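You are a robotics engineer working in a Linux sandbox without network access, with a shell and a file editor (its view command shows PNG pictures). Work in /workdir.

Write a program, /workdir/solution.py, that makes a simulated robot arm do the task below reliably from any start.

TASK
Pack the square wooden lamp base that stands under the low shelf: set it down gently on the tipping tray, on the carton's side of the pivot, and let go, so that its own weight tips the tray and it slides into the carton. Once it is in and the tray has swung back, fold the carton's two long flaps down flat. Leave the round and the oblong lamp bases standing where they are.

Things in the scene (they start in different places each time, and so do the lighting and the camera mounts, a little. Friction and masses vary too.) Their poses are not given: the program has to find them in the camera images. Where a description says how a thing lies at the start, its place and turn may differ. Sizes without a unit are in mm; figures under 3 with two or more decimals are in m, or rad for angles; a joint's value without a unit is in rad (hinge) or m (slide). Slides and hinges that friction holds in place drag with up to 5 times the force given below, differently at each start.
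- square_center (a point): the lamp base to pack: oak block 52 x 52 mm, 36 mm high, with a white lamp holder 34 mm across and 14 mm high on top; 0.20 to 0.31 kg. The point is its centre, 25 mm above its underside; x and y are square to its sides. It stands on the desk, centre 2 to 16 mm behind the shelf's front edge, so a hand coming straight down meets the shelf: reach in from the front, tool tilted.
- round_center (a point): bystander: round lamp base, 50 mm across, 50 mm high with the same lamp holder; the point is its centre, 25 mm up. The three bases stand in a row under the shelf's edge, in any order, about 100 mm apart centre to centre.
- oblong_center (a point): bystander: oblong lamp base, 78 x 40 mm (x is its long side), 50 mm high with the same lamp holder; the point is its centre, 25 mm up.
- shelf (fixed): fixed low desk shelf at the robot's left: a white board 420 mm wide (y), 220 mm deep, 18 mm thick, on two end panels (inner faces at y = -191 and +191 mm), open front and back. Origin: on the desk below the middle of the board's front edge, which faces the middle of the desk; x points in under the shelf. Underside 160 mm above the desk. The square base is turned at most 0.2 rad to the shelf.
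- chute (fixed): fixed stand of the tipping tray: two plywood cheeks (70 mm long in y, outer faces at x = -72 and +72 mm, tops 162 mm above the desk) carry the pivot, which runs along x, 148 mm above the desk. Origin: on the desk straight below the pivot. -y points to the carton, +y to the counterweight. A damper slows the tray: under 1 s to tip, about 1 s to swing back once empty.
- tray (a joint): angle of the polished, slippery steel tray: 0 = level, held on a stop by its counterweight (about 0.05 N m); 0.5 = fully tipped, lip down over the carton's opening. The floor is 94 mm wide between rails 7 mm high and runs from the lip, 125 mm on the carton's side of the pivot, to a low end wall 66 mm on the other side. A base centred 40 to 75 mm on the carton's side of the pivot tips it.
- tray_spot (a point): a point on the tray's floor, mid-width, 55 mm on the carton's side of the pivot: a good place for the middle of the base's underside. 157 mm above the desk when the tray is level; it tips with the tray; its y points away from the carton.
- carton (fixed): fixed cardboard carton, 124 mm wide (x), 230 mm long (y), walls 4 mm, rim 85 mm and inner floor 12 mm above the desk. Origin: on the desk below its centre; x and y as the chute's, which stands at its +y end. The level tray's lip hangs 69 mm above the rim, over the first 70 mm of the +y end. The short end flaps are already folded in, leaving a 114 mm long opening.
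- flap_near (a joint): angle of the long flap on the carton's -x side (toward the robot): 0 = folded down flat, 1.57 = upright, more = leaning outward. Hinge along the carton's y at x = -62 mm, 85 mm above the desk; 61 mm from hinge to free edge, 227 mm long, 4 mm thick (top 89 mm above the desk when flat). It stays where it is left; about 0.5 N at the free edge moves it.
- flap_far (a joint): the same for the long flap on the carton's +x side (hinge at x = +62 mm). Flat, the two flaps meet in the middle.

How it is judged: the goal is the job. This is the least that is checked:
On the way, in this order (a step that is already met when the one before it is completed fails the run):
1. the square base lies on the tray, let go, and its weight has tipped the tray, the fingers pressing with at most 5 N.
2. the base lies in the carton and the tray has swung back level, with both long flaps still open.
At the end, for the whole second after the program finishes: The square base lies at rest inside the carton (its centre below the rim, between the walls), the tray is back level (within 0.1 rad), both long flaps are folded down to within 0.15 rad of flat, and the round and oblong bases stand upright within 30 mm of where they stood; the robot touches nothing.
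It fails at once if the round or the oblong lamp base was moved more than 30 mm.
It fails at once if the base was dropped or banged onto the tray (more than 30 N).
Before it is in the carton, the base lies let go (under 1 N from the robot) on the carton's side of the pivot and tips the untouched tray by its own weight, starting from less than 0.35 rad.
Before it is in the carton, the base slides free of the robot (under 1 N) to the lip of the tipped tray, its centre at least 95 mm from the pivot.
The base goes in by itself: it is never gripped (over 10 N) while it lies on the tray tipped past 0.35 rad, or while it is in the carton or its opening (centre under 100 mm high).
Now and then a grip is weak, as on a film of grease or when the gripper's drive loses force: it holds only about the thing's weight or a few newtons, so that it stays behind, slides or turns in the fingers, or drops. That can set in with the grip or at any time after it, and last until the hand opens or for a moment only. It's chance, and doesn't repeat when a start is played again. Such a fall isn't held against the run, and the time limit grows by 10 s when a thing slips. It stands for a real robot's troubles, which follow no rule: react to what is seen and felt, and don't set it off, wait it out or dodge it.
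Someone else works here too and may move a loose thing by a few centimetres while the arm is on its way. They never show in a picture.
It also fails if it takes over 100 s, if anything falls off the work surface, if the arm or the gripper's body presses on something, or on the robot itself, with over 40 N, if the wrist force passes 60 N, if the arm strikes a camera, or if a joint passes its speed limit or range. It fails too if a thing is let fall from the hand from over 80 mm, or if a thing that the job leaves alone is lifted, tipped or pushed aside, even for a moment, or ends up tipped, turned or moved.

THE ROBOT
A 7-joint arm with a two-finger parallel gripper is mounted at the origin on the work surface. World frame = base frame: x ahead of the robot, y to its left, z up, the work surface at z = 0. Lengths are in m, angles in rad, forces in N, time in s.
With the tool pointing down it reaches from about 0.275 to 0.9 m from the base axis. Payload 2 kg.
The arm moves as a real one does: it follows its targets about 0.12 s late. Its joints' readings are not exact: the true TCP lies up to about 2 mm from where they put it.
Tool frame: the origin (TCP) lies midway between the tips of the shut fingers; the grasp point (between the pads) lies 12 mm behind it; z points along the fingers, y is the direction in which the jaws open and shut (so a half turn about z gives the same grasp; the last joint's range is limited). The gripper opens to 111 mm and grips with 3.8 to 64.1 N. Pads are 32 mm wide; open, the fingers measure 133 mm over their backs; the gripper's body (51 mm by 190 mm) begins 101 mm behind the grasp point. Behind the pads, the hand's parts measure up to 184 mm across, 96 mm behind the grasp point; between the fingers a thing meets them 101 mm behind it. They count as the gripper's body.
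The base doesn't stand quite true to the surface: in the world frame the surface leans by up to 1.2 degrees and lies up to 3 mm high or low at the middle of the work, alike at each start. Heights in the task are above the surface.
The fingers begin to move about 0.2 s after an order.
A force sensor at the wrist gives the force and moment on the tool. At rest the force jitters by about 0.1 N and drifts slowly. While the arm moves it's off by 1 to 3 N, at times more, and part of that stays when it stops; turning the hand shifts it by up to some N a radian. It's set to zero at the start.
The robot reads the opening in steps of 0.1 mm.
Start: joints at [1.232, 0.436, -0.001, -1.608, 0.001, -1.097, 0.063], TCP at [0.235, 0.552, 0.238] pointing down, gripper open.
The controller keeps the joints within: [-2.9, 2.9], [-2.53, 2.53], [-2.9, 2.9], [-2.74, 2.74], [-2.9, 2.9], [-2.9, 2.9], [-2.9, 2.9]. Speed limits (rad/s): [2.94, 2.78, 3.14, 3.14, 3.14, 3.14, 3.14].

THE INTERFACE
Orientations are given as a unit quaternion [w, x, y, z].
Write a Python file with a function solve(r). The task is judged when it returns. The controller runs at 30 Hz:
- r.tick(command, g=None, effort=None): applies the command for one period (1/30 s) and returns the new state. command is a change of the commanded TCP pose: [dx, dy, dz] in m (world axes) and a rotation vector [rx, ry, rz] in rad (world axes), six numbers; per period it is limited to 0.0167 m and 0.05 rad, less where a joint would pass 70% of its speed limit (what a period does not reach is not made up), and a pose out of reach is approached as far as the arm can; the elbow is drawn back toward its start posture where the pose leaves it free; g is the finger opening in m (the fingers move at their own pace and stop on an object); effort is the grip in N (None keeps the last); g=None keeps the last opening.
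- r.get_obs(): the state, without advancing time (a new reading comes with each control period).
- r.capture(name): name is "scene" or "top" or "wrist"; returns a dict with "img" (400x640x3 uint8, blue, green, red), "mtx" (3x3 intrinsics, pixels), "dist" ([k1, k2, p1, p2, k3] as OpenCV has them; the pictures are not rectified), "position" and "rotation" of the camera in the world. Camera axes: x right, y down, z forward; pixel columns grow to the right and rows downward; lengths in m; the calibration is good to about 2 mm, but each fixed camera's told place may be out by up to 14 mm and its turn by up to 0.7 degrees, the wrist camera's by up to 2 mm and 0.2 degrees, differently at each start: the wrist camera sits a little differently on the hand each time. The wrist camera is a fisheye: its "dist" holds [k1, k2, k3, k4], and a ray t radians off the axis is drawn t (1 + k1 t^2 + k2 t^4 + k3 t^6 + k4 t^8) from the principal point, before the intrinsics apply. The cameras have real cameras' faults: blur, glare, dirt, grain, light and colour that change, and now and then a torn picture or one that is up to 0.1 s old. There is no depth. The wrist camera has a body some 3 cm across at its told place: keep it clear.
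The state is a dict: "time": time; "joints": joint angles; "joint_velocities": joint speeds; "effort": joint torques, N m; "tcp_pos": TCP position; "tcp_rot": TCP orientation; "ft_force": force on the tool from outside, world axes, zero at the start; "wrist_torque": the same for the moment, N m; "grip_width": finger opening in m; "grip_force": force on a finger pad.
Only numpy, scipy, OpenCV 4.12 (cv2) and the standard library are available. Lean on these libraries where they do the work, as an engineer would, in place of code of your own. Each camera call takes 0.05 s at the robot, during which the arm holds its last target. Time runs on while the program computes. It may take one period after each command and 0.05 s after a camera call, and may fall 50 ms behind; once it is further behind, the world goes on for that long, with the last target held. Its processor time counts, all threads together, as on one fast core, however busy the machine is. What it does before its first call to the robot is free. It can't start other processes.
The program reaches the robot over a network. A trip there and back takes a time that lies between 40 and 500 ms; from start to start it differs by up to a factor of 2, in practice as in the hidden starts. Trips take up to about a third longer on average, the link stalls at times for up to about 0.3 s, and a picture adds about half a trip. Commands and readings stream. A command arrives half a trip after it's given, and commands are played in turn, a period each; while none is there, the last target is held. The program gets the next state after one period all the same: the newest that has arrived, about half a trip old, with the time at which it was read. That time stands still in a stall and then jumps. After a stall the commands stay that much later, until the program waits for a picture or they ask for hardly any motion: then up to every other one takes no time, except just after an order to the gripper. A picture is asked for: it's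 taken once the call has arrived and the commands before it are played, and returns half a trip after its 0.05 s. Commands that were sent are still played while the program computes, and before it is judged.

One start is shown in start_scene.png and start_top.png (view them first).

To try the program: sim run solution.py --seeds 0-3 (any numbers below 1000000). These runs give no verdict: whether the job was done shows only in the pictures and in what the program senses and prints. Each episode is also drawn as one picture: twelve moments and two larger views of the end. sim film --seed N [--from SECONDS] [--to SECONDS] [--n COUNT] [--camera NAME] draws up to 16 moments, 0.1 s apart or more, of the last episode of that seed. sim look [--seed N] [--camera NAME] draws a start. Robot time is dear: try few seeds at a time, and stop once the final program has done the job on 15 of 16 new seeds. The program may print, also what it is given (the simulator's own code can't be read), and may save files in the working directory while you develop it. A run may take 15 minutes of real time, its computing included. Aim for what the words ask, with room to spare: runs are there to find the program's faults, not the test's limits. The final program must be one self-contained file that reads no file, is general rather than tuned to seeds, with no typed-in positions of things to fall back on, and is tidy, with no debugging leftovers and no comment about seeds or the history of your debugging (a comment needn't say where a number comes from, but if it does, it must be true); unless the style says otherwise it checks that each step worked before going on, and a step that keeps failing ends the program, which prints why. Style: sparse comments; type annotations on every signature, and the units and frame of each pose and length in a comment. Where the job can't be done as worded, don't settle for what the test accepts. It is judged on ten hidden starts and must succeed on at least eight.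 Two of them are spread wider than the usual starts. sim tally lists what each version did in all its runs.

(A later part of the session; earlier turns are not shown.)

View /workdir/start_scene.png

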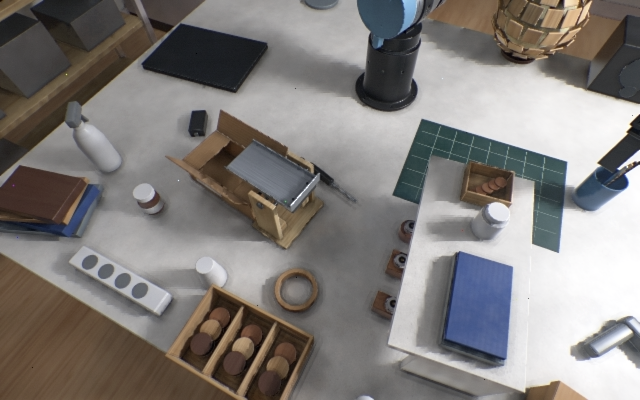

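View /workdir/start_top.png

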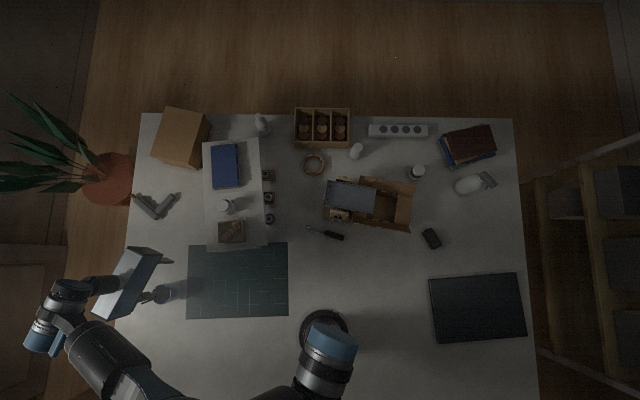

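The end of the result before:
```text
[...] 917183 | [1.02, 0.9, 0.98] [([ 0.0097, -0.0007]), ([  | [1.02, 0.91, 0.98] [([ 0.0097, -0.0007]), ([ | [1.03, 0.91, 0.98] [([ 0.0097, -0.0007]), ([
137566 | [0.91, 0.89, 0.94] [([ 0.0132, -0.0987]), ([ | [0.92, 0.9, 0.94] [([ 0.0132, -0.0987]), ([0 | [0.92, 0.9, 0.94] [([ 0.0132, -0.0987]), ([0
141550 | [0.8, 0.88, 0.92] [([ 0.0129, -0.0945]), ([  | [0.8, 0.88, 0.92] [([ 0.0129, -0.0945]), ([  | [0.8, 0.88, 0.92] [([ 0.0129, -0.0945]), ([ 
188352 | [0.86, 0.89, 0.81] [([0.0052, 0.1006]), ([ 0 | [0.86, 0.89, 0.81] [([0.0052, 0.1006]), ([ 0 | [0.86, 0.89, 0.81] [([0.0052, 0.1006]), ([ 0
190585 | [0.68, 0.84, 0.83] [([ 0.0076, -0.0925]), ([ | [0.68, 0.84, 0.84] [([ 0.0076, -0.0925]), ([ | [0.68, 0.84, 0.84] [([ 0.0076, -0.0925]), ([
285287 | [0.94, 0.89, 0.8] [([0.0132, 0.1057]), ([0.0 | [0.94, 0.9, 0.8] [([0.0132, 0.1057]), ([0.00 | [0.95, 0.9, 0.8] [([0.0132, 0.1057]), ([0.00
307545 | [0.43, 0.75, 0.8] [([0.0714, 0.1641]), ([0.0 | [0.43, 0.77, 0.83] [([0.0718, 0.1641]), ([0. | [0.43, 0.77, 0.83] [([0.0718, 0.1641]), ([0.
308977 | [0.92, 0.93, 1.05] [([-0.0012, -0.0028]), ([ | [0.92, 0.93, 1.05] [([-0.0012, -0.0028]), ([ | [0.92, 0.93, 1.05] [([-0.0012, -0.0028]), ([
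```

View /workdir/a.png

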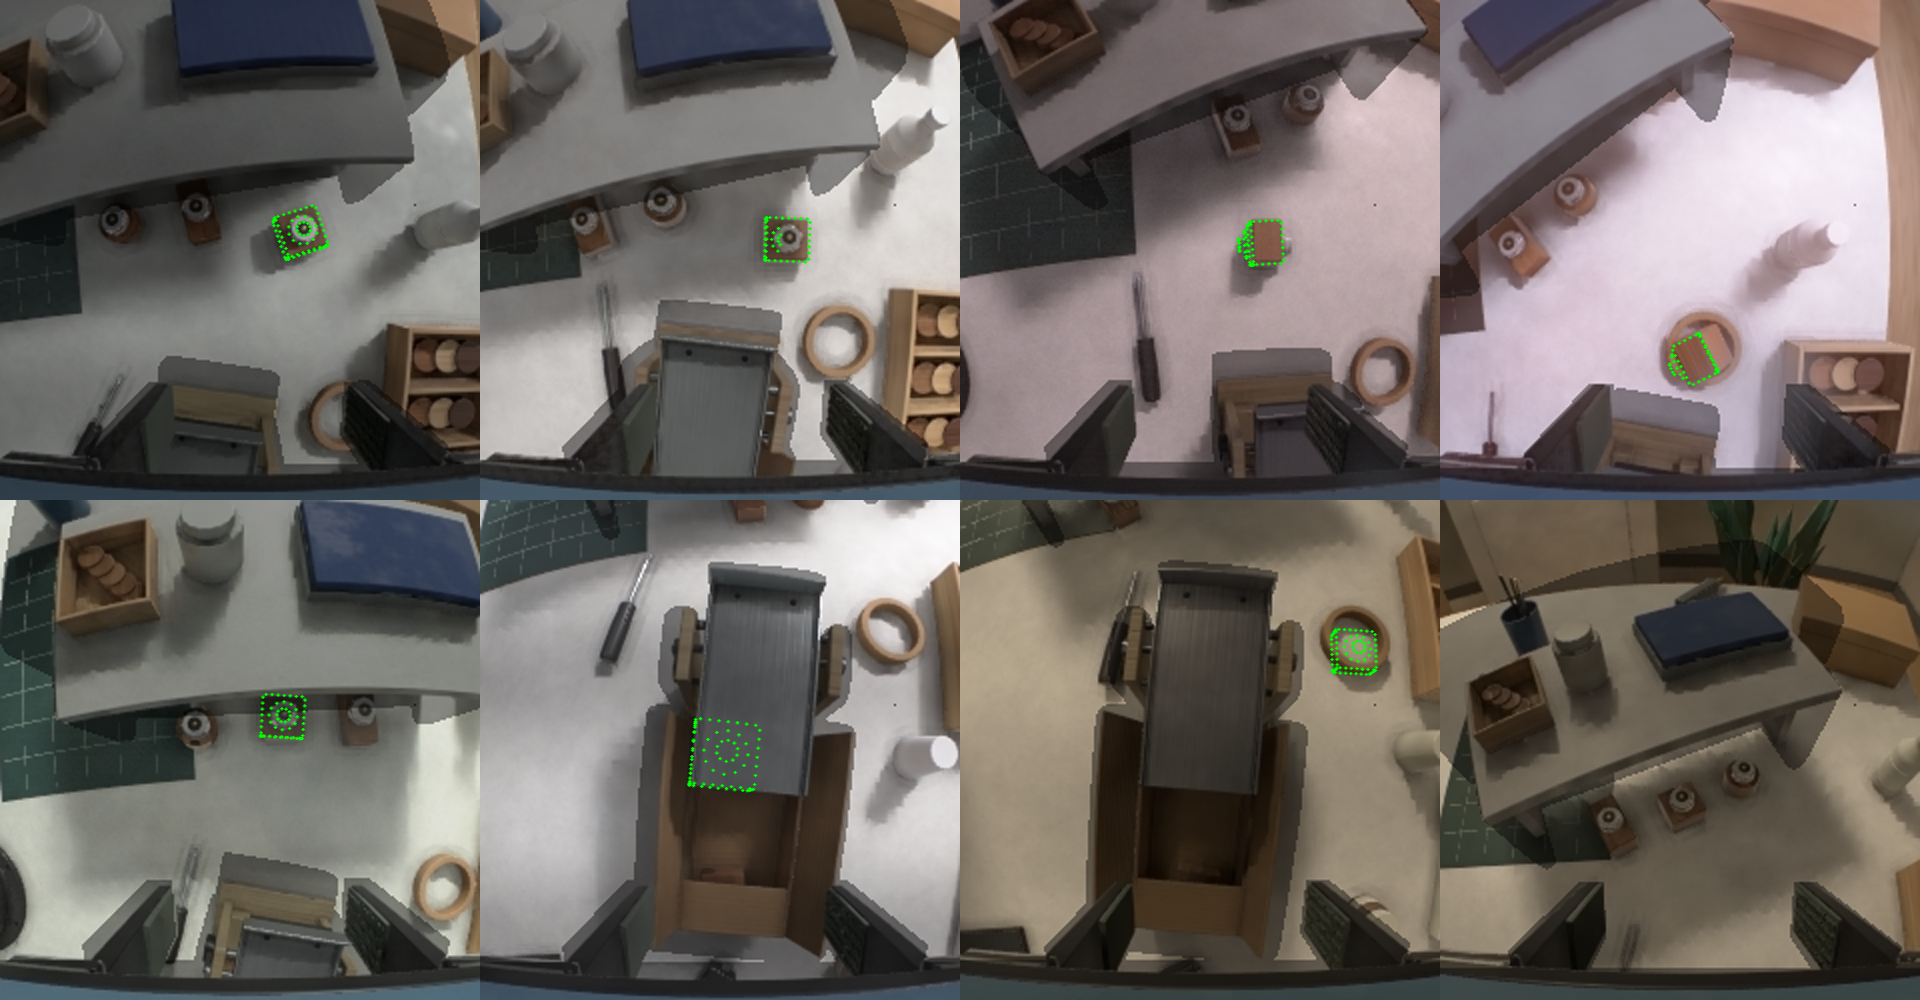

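```bash
cd /workdir; PYTHONPATH=dev python3 - <<'E'
from ed import *
rep("floor = FL + 4 *","floor = 2e-5 + 4 *")
rep("FL = 1e-4\n","")
rep('''        for thing in boxes:
            outline = self.project(thing.pose.at(box(thing.low, thing.high, 0.02)[:, 0]))
''','''        for thing, k in product(boxes, range(5)):  # in slices, as the fisheye bends long edges
            low, high = np.array([thing.low, thing.high], float)
            low[1], high[1] = np.linspace(low[1], high[1], 6)[k:k + 2]
            outline = self.project(thing.pose.at(box_corners(low, high)))
''')
rep("Box(chute, (-0.08, -0.05, -0.05), (0.08, 0.085, 0.01))","Box(chute, (-0.08, -0.05, 0), (0.08, 0.085, 0.012))")
rep('''    holder = [ring(0.008, BASE_HEIGHT, 1, 10), ring(0.017, BLOCK_HEIGHT + 0.006, 1, 12)]
    return moved(np.concatenate([body, *holder]),''','''    socket, collar = ring(0.008, BASE_HEIGHT, 1, 10), ring(0.017, BLOCK_HEIGHT + 0.006, 1, 12)
    socket[:, 2], collar[:, 2] = UP, 0.55 * collar[:, 2] + 0.83 * UP  # the block hides both from below
    return moved(np.concatenate([body, socket, collar]),''')
between("def find_row(","def woodiness(",'''def find_row(views: list[View], cell: Cell, least: float, known: list[Pose] | None = None) -> list[Pose]:
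    """Square, oblong and round base: the best way to hand the three shapes out over three places."""
    corners = cell.shelf.at(box_corners((-0.13, -0.23, 0), (0.13, 0.23, 0)))
    (x0, y0, _), (x1, y1, _) = corners.min(0), corners.max(0)
    sweep = Sweep(views, (x0, x1, y0, y1), 0.002, cell.shelf.p[2])
    gate = (abs(cell.shelf.local(sweep.points)[:, :2]) < (0.085, 0.18)).all(1).reshape(sweep.x.shape)
    fits = []
    for k, (model, span) in enumerate(((SQUARE, np.pi / 2), (OBLONG, np.pi), (ROUND, 0.1))):
        likely = [known[k]] if known else [cell.shelf * placed(0.008, y) for y in (-0.1, 0, 0.1)]
        guesses = likely + sweep.peaks(moved(model, placed(z=BLOCK_HEIGHT / 2)), np.arange(0, span, 0.13), 4, gate)
        found = [refine(views, model, cell.on_desk(g, BLOCK_HEIGHT / 2), (0.008, 0.008, 0, 0, 0, 0.2), 18) for g in guesses]
        astray = [min(np.linalg.norm((pose.p - place.p)[:2]) for place in likely) > 0.02 for pose, _ in found]
        fits.append([(pose, score - 0.15 * off) for (pose, score), off in zip(found, astray)])
        if known and k > 0:  # a bystander that is out of sight is taken to stand where it stood
            fits[k].append((known[k], 0.55))
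    rows = [row for row in product(*fits) if all(np.linalg.norm(row[i][0].p - row[i - 1][0].p) > 0.04 for i in range(3))]
    if not rows:
        raise Failure("the three lamp bases were not found")
    square, oblong, round_ = max(rows, key=lambda row: sum(score for _, score in row))
    print('row', [round(float(x[1]), 2) for x in (square, oblong, round_)], [cell.shelf.local(x[0].p)[:2] for x in (square, oblong, round_)], round(square[0].yaw, 3))  #DBG
    return [best_of([square], least, "square base"), oblong[0], round_[0]]


def wood_at(views: list[View], base: Pose, spots: Array) -> tuple[Array, Array, Array]:
    """Wood colour at spots (n, 2, 3: place in m and normal, base frame), how squarely each is faced, and its mask."""
    points, normals, result = base.at(spots[:, 0]), base.R.apply(spots[:, 1]), []
    for view in views:
        sight, pixels = view.camera.p - points, view.project(points)[None]
        facing = np.maximum((sight * normals).sum(1) / np.linalg.norm(sight, axis=1), 0)
        result.append([sample(view.wood, pixels)[0], facing, sample(view.mask, pixels)[0]])
    return tuple(np.concatenate(result, axis=1))


def colour_match(views: list[View], base: Pose) -> float:
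    """From 0 to 1: how well, at this world pose, the block shows wood and the holder's top doesn't."""
    half, eye = np.array([BLOCK, BLOCK, BLOCK_HEIGHT]) / 2, np.eye(3)
    corners = np.array([[np.insert([u, v], axis, sign) * half, sign * eye[axis]]
                        for axis, sign, u, v in product(range(3), (-1, 1), (-0.7, 0.7), (-0.7, 0.7))])
    wood, facing, seen = wood_at(views, base, corners)
    match = (np.clip(wood / 0.3, 0, 1) * facing * seen).sum() / (facing * (0.4 + 0.6 * seen)).sum()
    level = max((wood * facing * seen).sum() / ((facing * seen).sum() + 1e-9), 0.2)
    for z, wooden in ((-BLOCK_HEIGHT / 2, 1), (BASE_HEIGHT - BLOCK_HEIGHT / 2, 0)):
        middle = np.array([[(x, y, z), np.sign(z) * UP] for x, y in product((-0.007, 0.007), repeat=2)])
        wood, facing, seen = wood_at(views, base, middle)
        wrong = abs(np.clip((wood / level - 0.35) / 0.4, 0, 1) - wooden)
        match *= 1 - 0.7 * (wrong * facing * seen).mean()
    return float(match)


''')
rep("self.base, *self.bystanders = find_row(views[:2], self.cell)","self.base, *self.bystanders = find_row(views[:2], self.cell, 0.3)")
rep("find_row(views, self.cell, [before,","find_row(views, self.cell, 0.5, [before,")
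rep("            self.empty_carton = self.view_inside()","            self.first_views, self.empty_carton = views, self.view_inside()")
rep("find_fallen(views, self.cell,","find_fallen(views, self.first_views, self.cell,")
rep("if score > 0.45:","if score > 0.42:")
rep('''                arm.move(grasp.path[2])
                self.relocate()
''','''                arm.move(grasp.path[2])
                with suppress(Lost):  # from this high the shelf may hide it
                    self.relocate()
''')
rep("from copy import","from contextlib import suppress\nfrom copy import")
between("    def pack(self)","    def fold(",'''    def pack(self) -> None:
        """Repeats picking and placing, from wherever the base is, until it lies in the carton."""
        for _ in range(5):
            try:
                grasp = self.approach()
                held = self.grip(grasp)
                if held is None:
                    print("trying again: the grip did not hold")
                    continue
                self.set_down(self.carry(grasp, held))
            except Lost as loss:
                print(f"looking for it: {loss}")
            x, y, z = self.cell.chute.local(self.base.p)
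            over_tray = abs(x) < 0.07 and y < 0.06 and z > RIM
            if over_tray and self.packed():
                return
            if self.search():
                continue
            if not over_tray or y > -0.04:
                raise Failure("the square base is nowhere to be seen")
            print("the base is not made out in the carton, but it has left the tray and is not on the desk")
            return
        raise Failure("the square base could not be got into the carton")

''')
save()
E
sed -i 's/V.find_row(W\[:2\],cell)/V.find_row(W[:2],cell,0.3)/' dev/t7.py dev/t8.py; sed -i 's/(1e-4,2e-5,5e-6)/(1,)/; s/\[4:48\]/[4:-1]/' dev/t8.py; python3 dev/t7.py | grep -v row; python3 dev/t8.py
```

View /workdir/a.png

```text
1.05 [0.6642 0.2534 0.015 ] [ 0.3305 -0.0104 -0.0169] neg 0.25 [0.8726 0.1032 0.0255] [1.5935 0.1234 3.0677] 1.004845380783081
   chute neg 0.16 [0.152  0.0234 0.0228]
1.18 [0.6426 0.198  0.0154] [ 1.5696 -0.1218 -0.047 ] neg 0.22 [0.837  0.0775 0.0366] [1.561  0.2282 2.8181] 1.021320104598999
   chute neg 0.22 [ 0.2451 -0.091   0.0358]
0.94 [0.5329 0.1667 0.0158] [ 1.6464 -0.0697  1.543 ] neg 0.28 [ 0.6752 -0.0012  0.0276] [-1.8207 -0.2787  1.8646] 1.0343453884124756
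   chute neg 0.23 [0.1314 0.0275 0.0288]
0.53 [0.6618 0.1159 0.0324] [2.0613 0.1511 1.8084] neg 0.42 [0.7027 0.1369 0.0291] [-1.118  -0.1633  1.6689] 0.9084839820861816
   chute neg 0.27 [0.2136 0.0818 0.039 ]
0.85 [0.4836 0.2337 0.0083] [-0.0582 -0.0483  0.1276] neg 0.19 [0.7135 0.0375 0.0233] [-3.0862  0.0351  1.7741] 0.9818801879882812
   chute neg 0.28 [0.2124 0.0778 0.0299]
0.18 [0.6852 0.0082 0.0192] [ 0.1706  0.1125 -0.1445] neg 0.16 [ 0.4691 -0.1667  0.1862] [-1.6552 -0.0947  1.4784] 0.8507223129272461
   chute neg 0.33 [0.1795 0.1177 0.033 ]
0.22 [ 0.6896 -0.0513  0.0246] [ 0.0168 -0.1787  0.131 ] neg 0.18 [ 0.7543 -0.0275  0.0323] [1.4747 0.3116 1.1029] 0.9668669700622559
   chute neg 0.19 [0.1817 0.0766 0.0179]
436355 | [0.93, 0.98, 1.0] [([0.0086, 0.0966]), ([ 0.0072, -0.0973]), ([ 0.0024, -0.0005])] 1.692
436615 | [0.83, 0.7, 0.88] [([ 0.0036, -0.0018]), ([ 0.0063, -0.0939]), ([0.0046, 0.0999])] 1.876
735218 | [0.91, 0.74, 0.94] [([0.0124, 0.1036]), ([ 0.0128, -0.102 ]), ([ 0.0092, -0.0039])] 2.171
735552 | [0.77, 0.9, 0.96] [([ 0.0073, -0.1016]), ([0.0113, 0.1007]), ([0.0002, 0.0026])] 0.664
735668 | [0.96, 0.91, 0.94] [([ 0.0107, -0.0969]), ([ 0.0035, -0.0022]), ([0.0043, 0.1022])] 0.307
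735831 | [1.0, 0.86, 1.04] [([0.0088, 0.1067]), ([ 0.0019, -0.0992]), ([ 0.0083, -0.0003])] 0.413
836058 | [0.63, 0.67, 0.84] [([ 0.0144, -0.0933]), ([0.0046, 0.0022]), ([0.0144, 0.1032])] 2.146
836686 | [0.83, 0.88, 0.77] [([0.0112, 0.0004]), ([ 0.0007, -0.1001]), ([0.0112, 0.1036])] 0.372
838100 | [1.0, 1.0, 1.08] [([0.0099, 0.0991]), ([ 0.0026, -0.1026]), ([0.0062, 0.0012])] 0.081
846380 | [0.81, 0.83, 0.86] [([0.0048, 0.1022]), ([ 0.0065, -0.103 ]), ([0.0065, 0.0062])] 1.867
874079 | [0.98, 0.85, 1.01] [([0.0095, 0.1055]), ([ 0.0024, -0.0933]), ([0.0003, 0.0053])] 1.978
917183 | [1.03, 0.91, 0.98] [([ 0.0094, -0.0006]), ([ 0.0062, -0.1012]), ([0.0005, 0.1017])] 0.065
137566 | [0.92, 0.9, 0.94] [([ 0.0133, -0.0988]), ([0.0112, 0.0996]), ([0.0108, 0.0006])] -0.002
141550 | [0.81, 0.88, 0.92] [([ 0.0127, -0.0947]), ([ 0.003 , -0.0023]), ([0.0047, 0.1004])] 1.853
188352 | [0.87, 0.89, 0.81] [([0.0051, 0.1006]), ([ 0.0138, -0.0008]), ([ 0.0089, -0.0989])] 2.081
190585 | [0.68, 0.85, 0.84] [([ 0.0076, -0.0923]), ([0.001 , 0.1046]), ([0.0084, 0.0056])] 0.476
285287 | [0.94, 0.9, 0.8] [([0.0133, 0.1054]), ([ 0.0047, -0.0002]), ([ 0.0081, -0.0993])] 0.135
307545 | [0.54, 0.77, 0.84] [([ 0.0117, -0.1032]), ([0.0131, 0.0965]), ([0.0087, 0.0022])] 2.082
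308977 | [0.92, 0.93, 1.06] [([-0.0013, -0.0028]), ([0.0113, 0.0959]), ([ 0.0067, -0.1004])] 0.459
```

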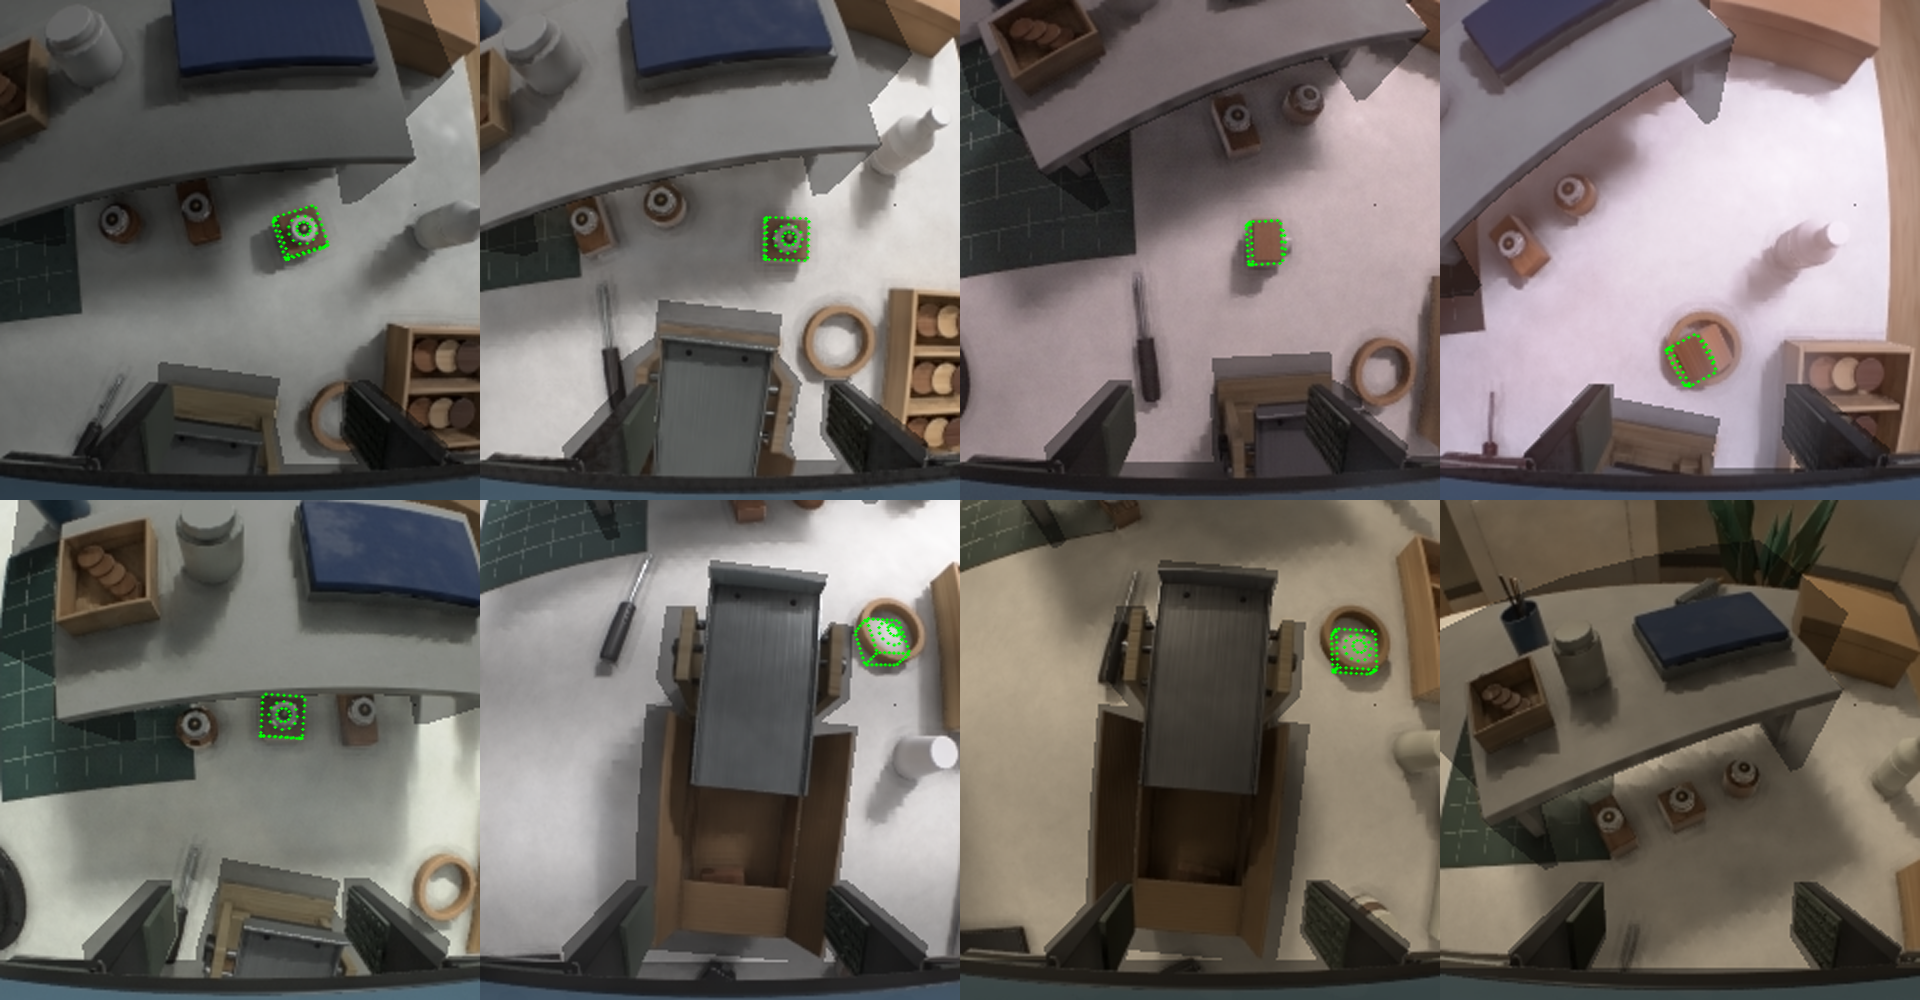

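```bash
cd /workdir; PYTHONPATH=dev python3 - <<'E'
from ed import *
between("def refine(","class Sweep:",'''def refine(views: list[View], model: Array, guess: Pose, reach: Any, rounds: int = 30, axes: Rot | None = None) -> tuple[Pose, float]:
    """The best world pose within reach (3 shifts in m, 3 turns in rad; along axes, else the guess's own) and its score."""
    free, axes = np.flatnonzero(reach), guess.R if axes is None else axes

    def poses(x: Array) -> tuple[Array, Rot]:
        change = np.zeros((x.shape[1], 6))
        change[:, free] = x.T
        return guess.p + axes.apply(change[:, :3]), Rot.from_rotvec(axes.apply(change[:, 3:])) * guess.R

    def cost(x: Array) -> Array:
        places, turns = poses(x)
        return -agreement(views, model, places, turns.as_matrix())

    best = differential_evolution(cost, [(-reach[i], reach[i]) for i in free], x0=np.zeros(len(free)), popsize=10,
                                  maxiter=rounds, tol=0.004, vectorized=True, updating="deferred", polish=False, rng=0)
    places, turns = poses(best.x[:, None])
    return Pose(places[0], turns[0]), -float(best.fun)


''')
rep("refine(views_at[floor], SQUARE, guess, reach, rounds)","refine(views_at[floor], SQUARE, guess, reach, rounds, cell.desk.R)")
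rep("(0.006, 0.006, 0.006, 0.15, 0.15, 0.15), 10))","(0.007, 0.007, 0, 0, 0, 0.15), 15))")
rep('''    finer = [judged(pose, floor, (0.005, 0.005, 0.005, 0.3, 0.3, 0.3), 40) for _, pose, floor in fits[:4]]
    score, pose, _ = max(finer + fits, key=lambda fit: fit[0])
    return pose, score
''','''    leaning = max((judged(pose, floor, (0.008, 0.008, 0.012, 0.45, 0.45, 0.3), 40) for _, pose, floor in fits[:4]), key=lambda fit: fit[0])
    score, pose, _ = leaning if leaning[0] > 1.3 * fits[0][0] else fits[0]
    return pose, score
''')
between("    pivot = Pose(expected.p, view.tcp.R)","def flap_pose(",'''    pose, score = refine([view], SQUARE, expected, (0.022, 0.002, 0.025, 0, 0.9, 0), 60, view.tcp.R)
    print('inhand', round(plain, 2), round(score, 2), pose.p - expected.p, (pose.R * expected.R.inv()).as_rotvec())  #DBG
    return view.tcp.inv() * pose if score > max(plain + 0.2, 0.75) else held


''')
between("                    level = Pose(before.p","                else:\n                    self.base, *self",'''                    fit = refine(views, SQUARE, before, (0.012, 0.012, 0, 0, 0, 0.2), 30, self.cell.desk.R)
                    self.base = best_of([fit], 0.45, "fallen base")
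''')
rep("(0.04, 0.04, 0.004, 0, 0, 0.3), 30)","(0.04, 0.04, 0.004, 0, 0, 0.3), 30, self.cell.desk.R)")
save()
E
python3 dev/t7.py | grep -v -e row -e chute
cat > dev/t9.py <<'E'
from dbg import *
sys.path.insert(0,'/workdir')
import solution as V
for f in sorted(glob.glob('data/r_*')):
    d=pickle.load(open(f,'rb'))[2]
    cell=V.Cell(*[V.Pose(d[k][0],Rot.from_rotvec(d[k][1])) for k in ('desk','shelf','chute')])
    print(cell.chute.p[:2].round(3),round(cell.chute.yaw,2),cell.shelf.p[:2].round(3),round(cell.shelf.yaw-np.pi/2,2),'gap',cell.shelf.local(cell.chute.at([[-.05,.075,0],[.05,.075,0]]))[:,0].max().round(3))
for gap in (0.13,0.115,0.10,0.085):
  for skew in (0,0.2):
    row=[]
    for x in (0.002,0.016,0.045,-0.03):
        sh=V.placed(.5,.22,0,np.pi/2+.3);ch=sh*V.placed(-gap-.075,0,0,-np.pi/2)
        cell=V.Cell(V.placed(),sh,ch)
        try:
            g=V.plan_grasp(sh*V.placed(x,0,.018,skew),cell,[sh*V.placed(.008,.1,.018),sh*V.placed(.008,-.1,.018)]);row.append((round(float(g.clearance),4),round(float(-g.path[0].R.as_euler('ZYX')[1]),2)))
        except V.Failure: row.append(None)
    print(gap,skew,row)
E
python3 dev/t9.py
```

```text
1.05 [0.6641 0.2535 0.0143] [ 0.3309  0.0003 -0.0125] neg 0.21 [0.8683 0.1048 0.0309] [1.5831 0.012  3.1379] 0.796605110168457
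1.1 [0.6412 0.1955 0.016 ] [ 1.572   0.0006 -0.003 ] neg 0.22 [0.8375 0.1084 0.0307] [ 0.0018 -0.003   3.141 ] 0.7724025249481201
0.88 [0.5319 0.165  0.0226] [1.655  0.0073 1.5692] neg 0.22 [0.6846 0.0028 0.0207] [-0.399  -0.3319 -0.2009] 0.8175215721130371
0.53 [0.6621 0.1161 0.0335] [2.0544 0.1513 1.8137] neg 0.35 [0.7    0.1364 0.0243] [-1.091  -0.0106  1.5687] 0.7850461006164551
0.79 [0.4829 0.23   0.0115] [-0.0023 -0.0103 -0.0054] neg 0.25 [0.7154 0.0345 0.0349] [2.7338 0.443  1.5737] 0.7915723323822021
0.18 [0.6861 0.0118 0.0175] [ 0.2531  0.0011 -0.0169] neg 0.13 [ 0.4711 -0.1699  0.1849] [-1.6361 -0.0164  1.5751] 0.8299722671508789
0.3 [ 0.6947 -0.0573  0.0374] [-3.1129  0.2591  1.3605] neg 0.17 [ 0.693  -0.0214  0.0251] [-3.0508 -0.0005  1.5816] 0.8624143600463867
[ 0.499 -0.073] -0.2 [0.478 0.239] 0.06 gap -0.227
[0.566 0.015] 0.09 [0.5   0.217] 0.39 gap -0.125
[ 0.582 -0.04 ] -0.12 [0.505 0.3  ] 0.59 gap -0.235
[ 0.554 -0.016] -0.18 [0.514 0.314] 0.4 gap -0.23
[ 0.491 -0.069] -0.18 [0.501 0.22 ] 0.25 gap -0.188
[ 0.547 -0.078] -0.02 [0.48 0.24] 0.37 gap -0.232
[ 0.574 -0.068] 0.04 [0.489 0.292] 0.53 gap -0.264
[ 0.531 -0.072] -0.08 [0.447 0.266] 0.52 gap -0.244
[ 0.479 -0.038] 0.04 [0.49  0.219] 0.05 gap -0.181
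[0.498 0.029] -0.12 [0.495 0.233] 0.21 gap -0.113
[ 0.608 -0.141] -0.16 [0.536 0.26 ] 0.34 gap -0.313
[ 0.47  -0.051] -0.19 [0.48  0.226] 0.07 gap -0.189
[0.551 0.026] -0.11 [0.494 0.23 ] 0.17 gap -0.125
[ 0.549 -0.011] -0.14 [0.535 0.278] 0.12 gap -0.203
[ 0.555 -0.065] 0.06 [0.503 0.309] 0.45 gap -0.271
[ 0.609 -0.041] -0.18 [0.523 0.324] 0.59 gap -0.263
[ 0.507 -0.076] -0.09 [0.51  0.238] 0.23 gap -0.218
[ 0.559 -0.041] -0.18 [0.525 0.293] 0.43 gap -0.228
[ 0.501 -0.115] -0.1 [0.465 0.229] 0.42 gap -0.238
0.13 0 [(0.0185, 0.4), (0.014, 0.45), (0.0061, 0.55), (0.0263, 0.25)]
0.13 0.2 [(0.0073, 0.4), (0.0041, 0.5), (-0.0016, 0.65), (0.0179, 0.25)]
0.115 0 [(0.0129, 0.35), (0.0084, 0.4), (0.0039, 0.55), (0.0147, 0.25)]
0.115 0.2 [(0.0007, 0.35), (-0.0016, 0.4), None, (0.005, 0.25)]
0.1 0 [(0.0036, 0.3), (-0.0011, 0.35), None, (0.0011, 0.25)]
0.1 0.2 [None, (-0.0019, 0.4), None, None]
0.085 0 [None, (-0.001, 0.4), None, None]
0.085 0.2 [None, None, None, None]
```

```bash
cd /workdir; cat > dev/t10.py <<'E'
from dbg import *
sys.path.insert(0,'/workdir')
import solution as V
from cam import proj
I=[]
for f,i in (('218188352',10),('218188352',8),('218190585',10),('218137566',11),('217846380',0),('217917183',21)):
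    P,L,d=pickle.load(open(f'data/r_{f}.pkl','rb'));v=mk(V,P[i])
    ch=V.Pose(d['chute'][0],Rot.from_rotvec(d['chute'][1]))
    u=v.project(ch.at([[0,.06,.12]]))[0].astype(int);u[1]=min(u[1],230)
    I.append(draw(V,v,[(V.box((-.05,.066,.157),(.05,.069,.178),.004),ch),(V.box((-.045,.03,.12),(.045,.075,.15),.004),ch),(V.box((-.08,-.05,0),(.08,.085,.012),.005),ch)],(u[0]-50,u[1]-50,100,100),6))
cv2.imwrite('a.png',np.vstack([np.hstack(I[:3]),np.hstack(I[3:])]))
P,_=pickle.load(open(sorted(glob.glob('data/s1_*'))[0],'rb'))
cv2.imwrite('b.png',cv2.resize(P[1]['img'][150:290,220:360],None,fx=6,fy=6,interpolation=cv2.INTER_CUBIC))
E
python3 dev/t10.py
```

View /workdir/a.png

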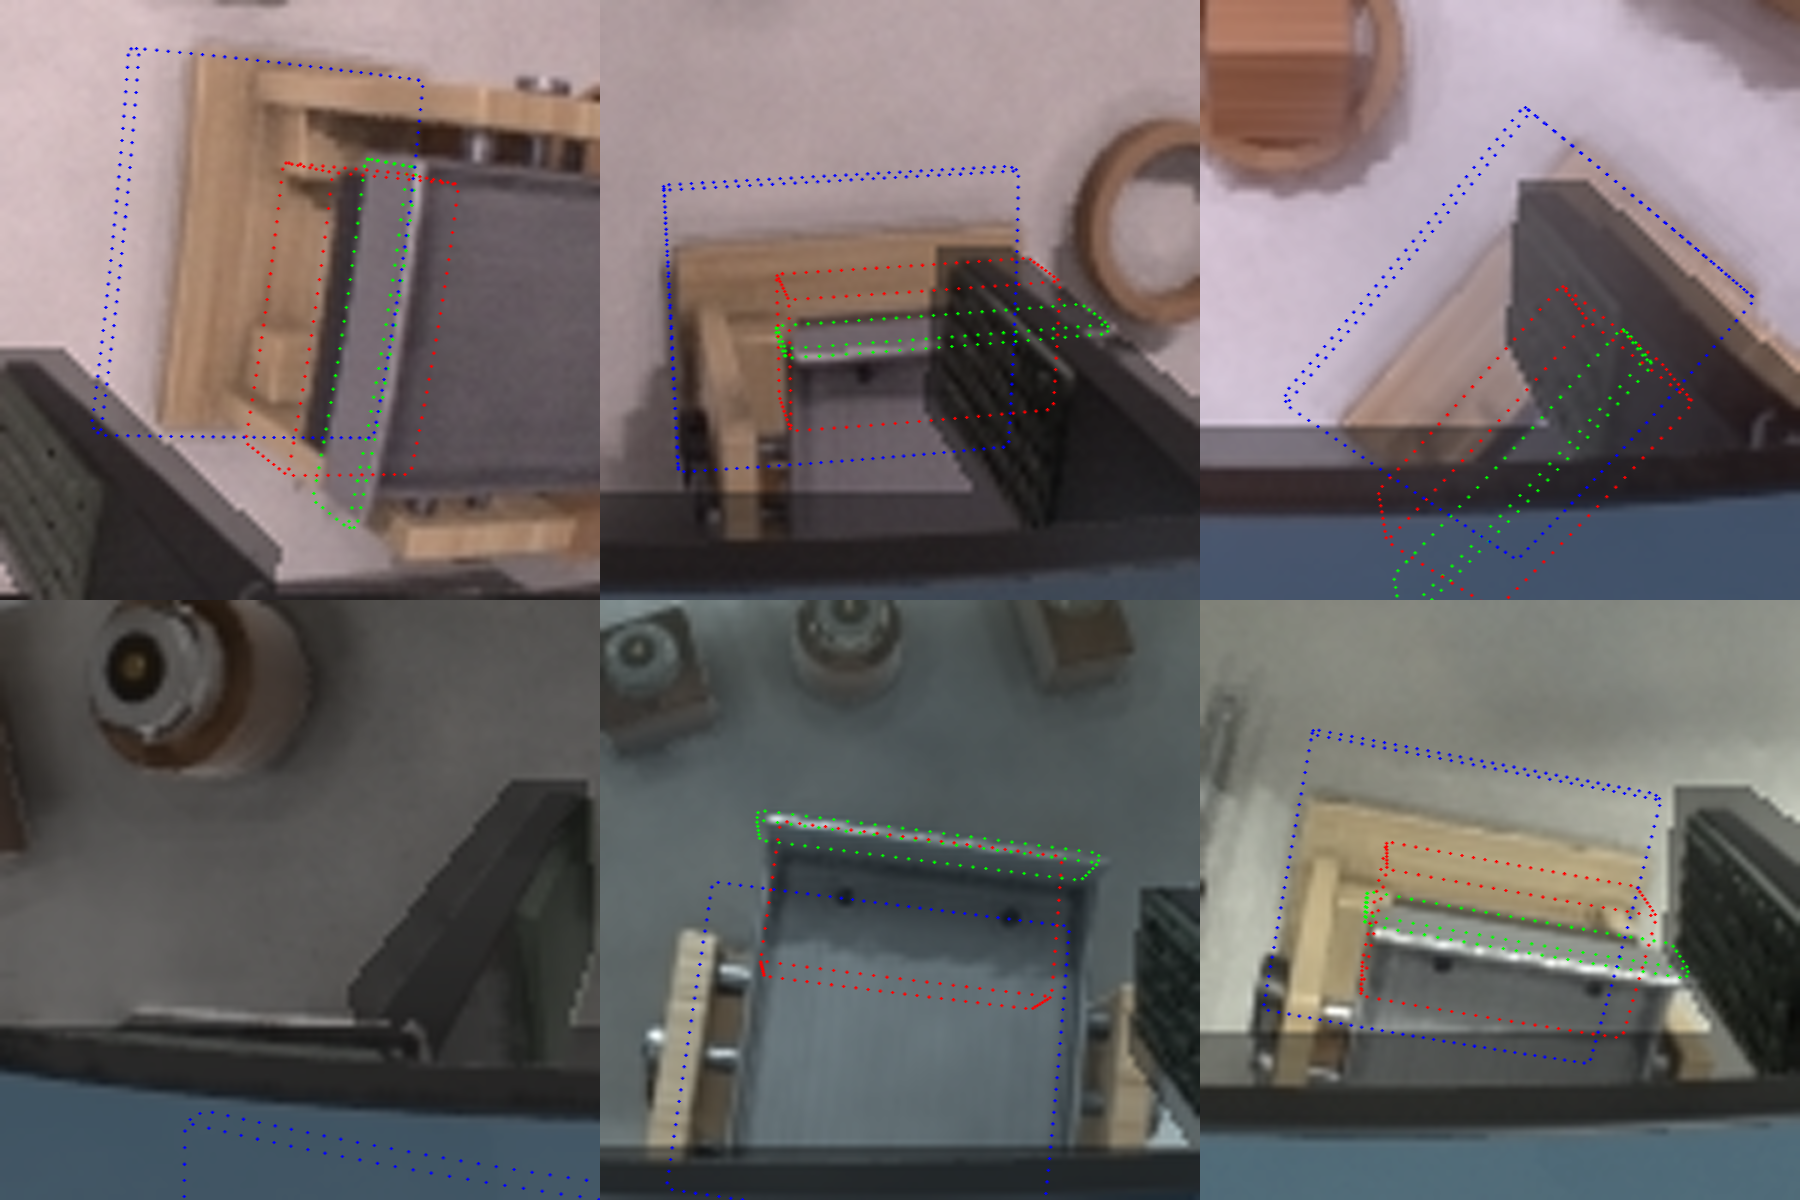

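```bash
cd /workdir; PYTHONPATH=dev python3 - <<'E'
from ed import *
rep("line((-0.047, 0.067, 0.177), (0.047, 0.067, 0.177))","line((-0.047, 0.065, 0.180), (0.047, 0.065, 0.180))")
rep("(0.08, 0.085, 0.012)","(0.08, 0.056, 0.012)")
rep("Box(chute, (-0.05, -0.125, 0.11), (0.05, 0.075, 0.150))","Box(chute, (-0.05, -0.125, 0.12), (0.05, 0.066, 0.150))")
rep("Box(chute, (-0.05, 0.066, 0.11), (0.05, 0.075, 0.178))","Box(chute, (-0.05, 0.062, 0.12), (0.05, 0.067, 0.181))")
rep("(abs(x) > 0.08) | (y > 0.08) | (y < -0.3)","(abs(x) > 0.08) | (y > 0.06) | (y < -0.3)")
rep('''    """World TCP poses from the grasp out to free air, the jaws' opening and the least clearance (m)."""

    path: list[Pose]
    opening: float
    clearance: float
''','''    """World TCP poses from the grasp out to free air; the jaws' opening and the least clearance (m).

    In a tight spot the hand is skewed (rad, about z) to the base, which turns square as the jaws shut.
    """

    path: list[Pose]
    skew: float
    opening: float
    clearance: float

    @property
    def pace(self) -> float:
        """A speed (m/s) along the path that suits the room there is."""
        return 0.24 if self.clearance > 0.015 else 0.12
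''')
between("def hand_points(","# ---------------------------------------------------------------- the arm",'''def finger_points(opening: float) -> Array:
    """Points (m, tool frame) on the backs of the fingers."""
    back = opening / 2 + FINGER_THICKNESS
    return np.array(list(product((-0.016, 0, 0.016), (-back, back), np.linspace(-0.1, 0, 9))))


def hand_points() -> Array:
    """Points (m, tool frame) on the open fingers, the gripper's body, the camera and the wrist."""
    body = product((-0.026, 0.026), np.linspace(-0.095, 0.095, 15), np.linspace(-0.2, -0.108, 9))
    camera = product((0.052, 0.088), (-0.027, 0.009), (-0.215, -0.18))
    wrist = [(0.05 * np.cos(a), 0.05 * np.sin(a), z) for a in np.arange(8) * np.pi / 4 for z in (-0.22, -0.26, -0.3)]
    return np.array([*finger_points(0.078), *body, *camera, *wrist])


def plan_grasp(base: Pose, cell: Cell, bystanders: list[Pose]) -> Grasp:
    """The heading, tilt, opening and way out that keep hand and base furthest from everything else."""
    fixed, hand, ample = fixtures(cell), hand_points(), 0.022
    others = [Box(bystanders[0], (-0.039, -0.02, -0.018), (0.039, 0.02, 0.032)),
              Box(Pose(bystanders[1].p, cell.shelf.R), (-0.025, -0.025, -0.018), (0.025, 0.025, 0.032))]
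    axes = base.R.as_matrix()
    centre = base.p + (0.008 if abs(axes[2, 2]) > 0.7 else 0.014) * UP
    yaws = [np.arctan2(s * axes[0, k], -s * axes[1, k]) for k in (0, 1) for s in (-1, 1) if abs(axes[2, k]) < 0.6]
    yaws = [yaw for yaw in yaws if -1.2 < yaw - np.arctan2(base.p[1], base.p[0]) < 2.25]  # the last joint's range
    x, y, _ = cell.shelf.local(base.p)
    ways = [0.055 * UP]
    if x > -0.06 and abs(y) < 0.25:
        ways = [cell.shelf.R.apply([min(out - x, 0), 0, rise]) for out in (-0.06, -0.045) for rise in (0.055, 0.085, 0.11)]

    def room(points: Array, obstacles: list[Box]) -> float:
        return min(obstacle.distance(points).min() for obstacle in obstacles)

    stances = []
    for yaw, skew, tilt in product(yaws, np.linspace(-0.2, 0.2, 5), np.arange(0, 0.86, 0.03)):
        turn = tool(yaw + skew, tilt)
        pose = Pose(centre + turn.apply([0, 0, PAD_DEPTH]), turn)
        awkward = 0.006 * tilt + 0.02 * abs(skew) + 0.002 * abs(yaw - np.pi / 2)
        stances.append((min(room(pose.at(hand), fixed), ample) - awkward, awkward, pose, float(skew)))
    stances.sort(key=lambda stance: -stance[0])

    block, plans = base.at(SQUARE[::3, 0]), []
    for (_, awkward, pose, skew), way in product(stances[:10], ways):
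        top = way + (cell.chute.p[2] + CARRY_HEIGHT - centre[2] - way[2]) * UP
        shifts = np.vstack([np.linspace(0 * way, way, 6), np.linspace(way, top, 9)[1:]])[:, None]
        space = min(room(pose.at(hand) + shifts, fixed), room(block + shifts[2:], fixed))
        for opening in (0.06, 0.066, 0.072, 0.078, 0.086):
            inside = (opening - BLOCK * (np.cos(skew) + abs(np.sin(skew)))) / 2
            outside = room(pose.at(finger_points(opening)) + shifts[:6], others)
            merit = min(space, ample) + 1.5 * min(inside, outside, 0.012) - awkward - 0.01 * opening - 0.01 * way[2]
            plans.append((merit, Grasp([Pose(pose.p + s, pose.R) for s in (0 * way, way, top)], skew, opening, min(space, outside))))
    if not plans or (best := max(plans, key=lambda plan: plan[0])[1]).clearance < 0:
        raise Failure("there is no room for the hand around the square base")
    return best


''')
rep("grasp.path[1], speed=0.25)","grasp.path[1], speed=grasp.pace)")
rep("        empty, held = arm.force(), arm.tcp.inv() * self.base\n","        empty = arm.force()\n        held = arm.tcp.inv() * Pose(self.base.p, Rot.from_euler(\"z\", grasp.skew) * self.base.R)\n")
rep("speed=(0.12, 0.25, 0.25, 0.15)","speed=(grasp.pace / 2, grasp.pace, 0.25, 0.15)")
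rep("grasp.opening, round(grasp.clearance, 4)","grasp.skew, grasp.opening, round(grasp.clearance, 4)")
save()
E
sed -i '/^for f in/,/gap.,cell/d; s/-gap-.075/-gap-.067/; s/(0.13,0.115,0.10,0.085)/(0.2,0.12,0.105,0.09,0.075)/; s/^for gap/t=time.time()\nfor gap/; s/\[1\]),2)))/[1]),2),round(g.skew,1),g.opening))/' dev/t9.py; echo 'print((time.time()-t)/40)' >> dev/t9.py; python3 dev/t9.py
```

```text
0.2 0 [(0.025, 0.42, 0.0, 0.078), (0.0221, 0.48, 0.0, 0.078), (0.0243, 0.69, 0.0, 0.078), (0.0245, 0.24, 0.0, 0.078)]
0.2 0.2 [(0.0197, 0.54, 0.0, 0.078), (0.019, 0.63, 0.0, 0.078), (0.0168, 0.75, -0.1, 0.086), (0.0246, 0.3, 0.0, 0.078)]
0.12 0 [(0.0184, 0.39, 0.0, 0.078), (0.0122, 0.42, 0.0, 0.078), (0.0097, 0.57, 0.0, 0.078), (0.0231, 0.24, 0.0, 0.078)]
0.12 0.2 [(0.0168, 0.39, -0.2, 0.086), (0.0122, 0.42, -0.2, 0.086), (0.0097, 0.57, -0.2, 0.086), (0.021, 0.24, -0.2, 0.086)]
0.105 0 [(0.0148, 0.36, 0.0, 0.078), (0.0122, 0.42, 0.0, 0.078), (0.0023, 0.6, 0.0, 0.078), (0.0152, 0.21, 0.0, 0.078)]
0.105 0.2 [(0.0148, 0.36, -0.2, 0.086), (0.0122, 0.42, -0.2, 0.086), None, (0.0129, 0.18, -0.1, 0.086)]
0.09 0 [(0.0061, 0.33, 0.0, 0.078), (0.0045, 0.39, 0.0, 0.078), (0.0002, 0.51, 0.0, 0.078), (0.0081, 0.15, 0.0, 0.078)]
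0.09 0.2 [(0.0061, 0.33, -0.2, 0.086), (0.0045, 0.39, -0.2, 0.086), None, (0.0081, 0.15, -0.2, 0.086)]
0.075 0 [None, None, (0.0, 0.54, 0.0, 0.078), (0.0003, 0.12, 0.0, 0.078)]
0.075 0.2 [None, None, None, None]
0.3551372230052948
```

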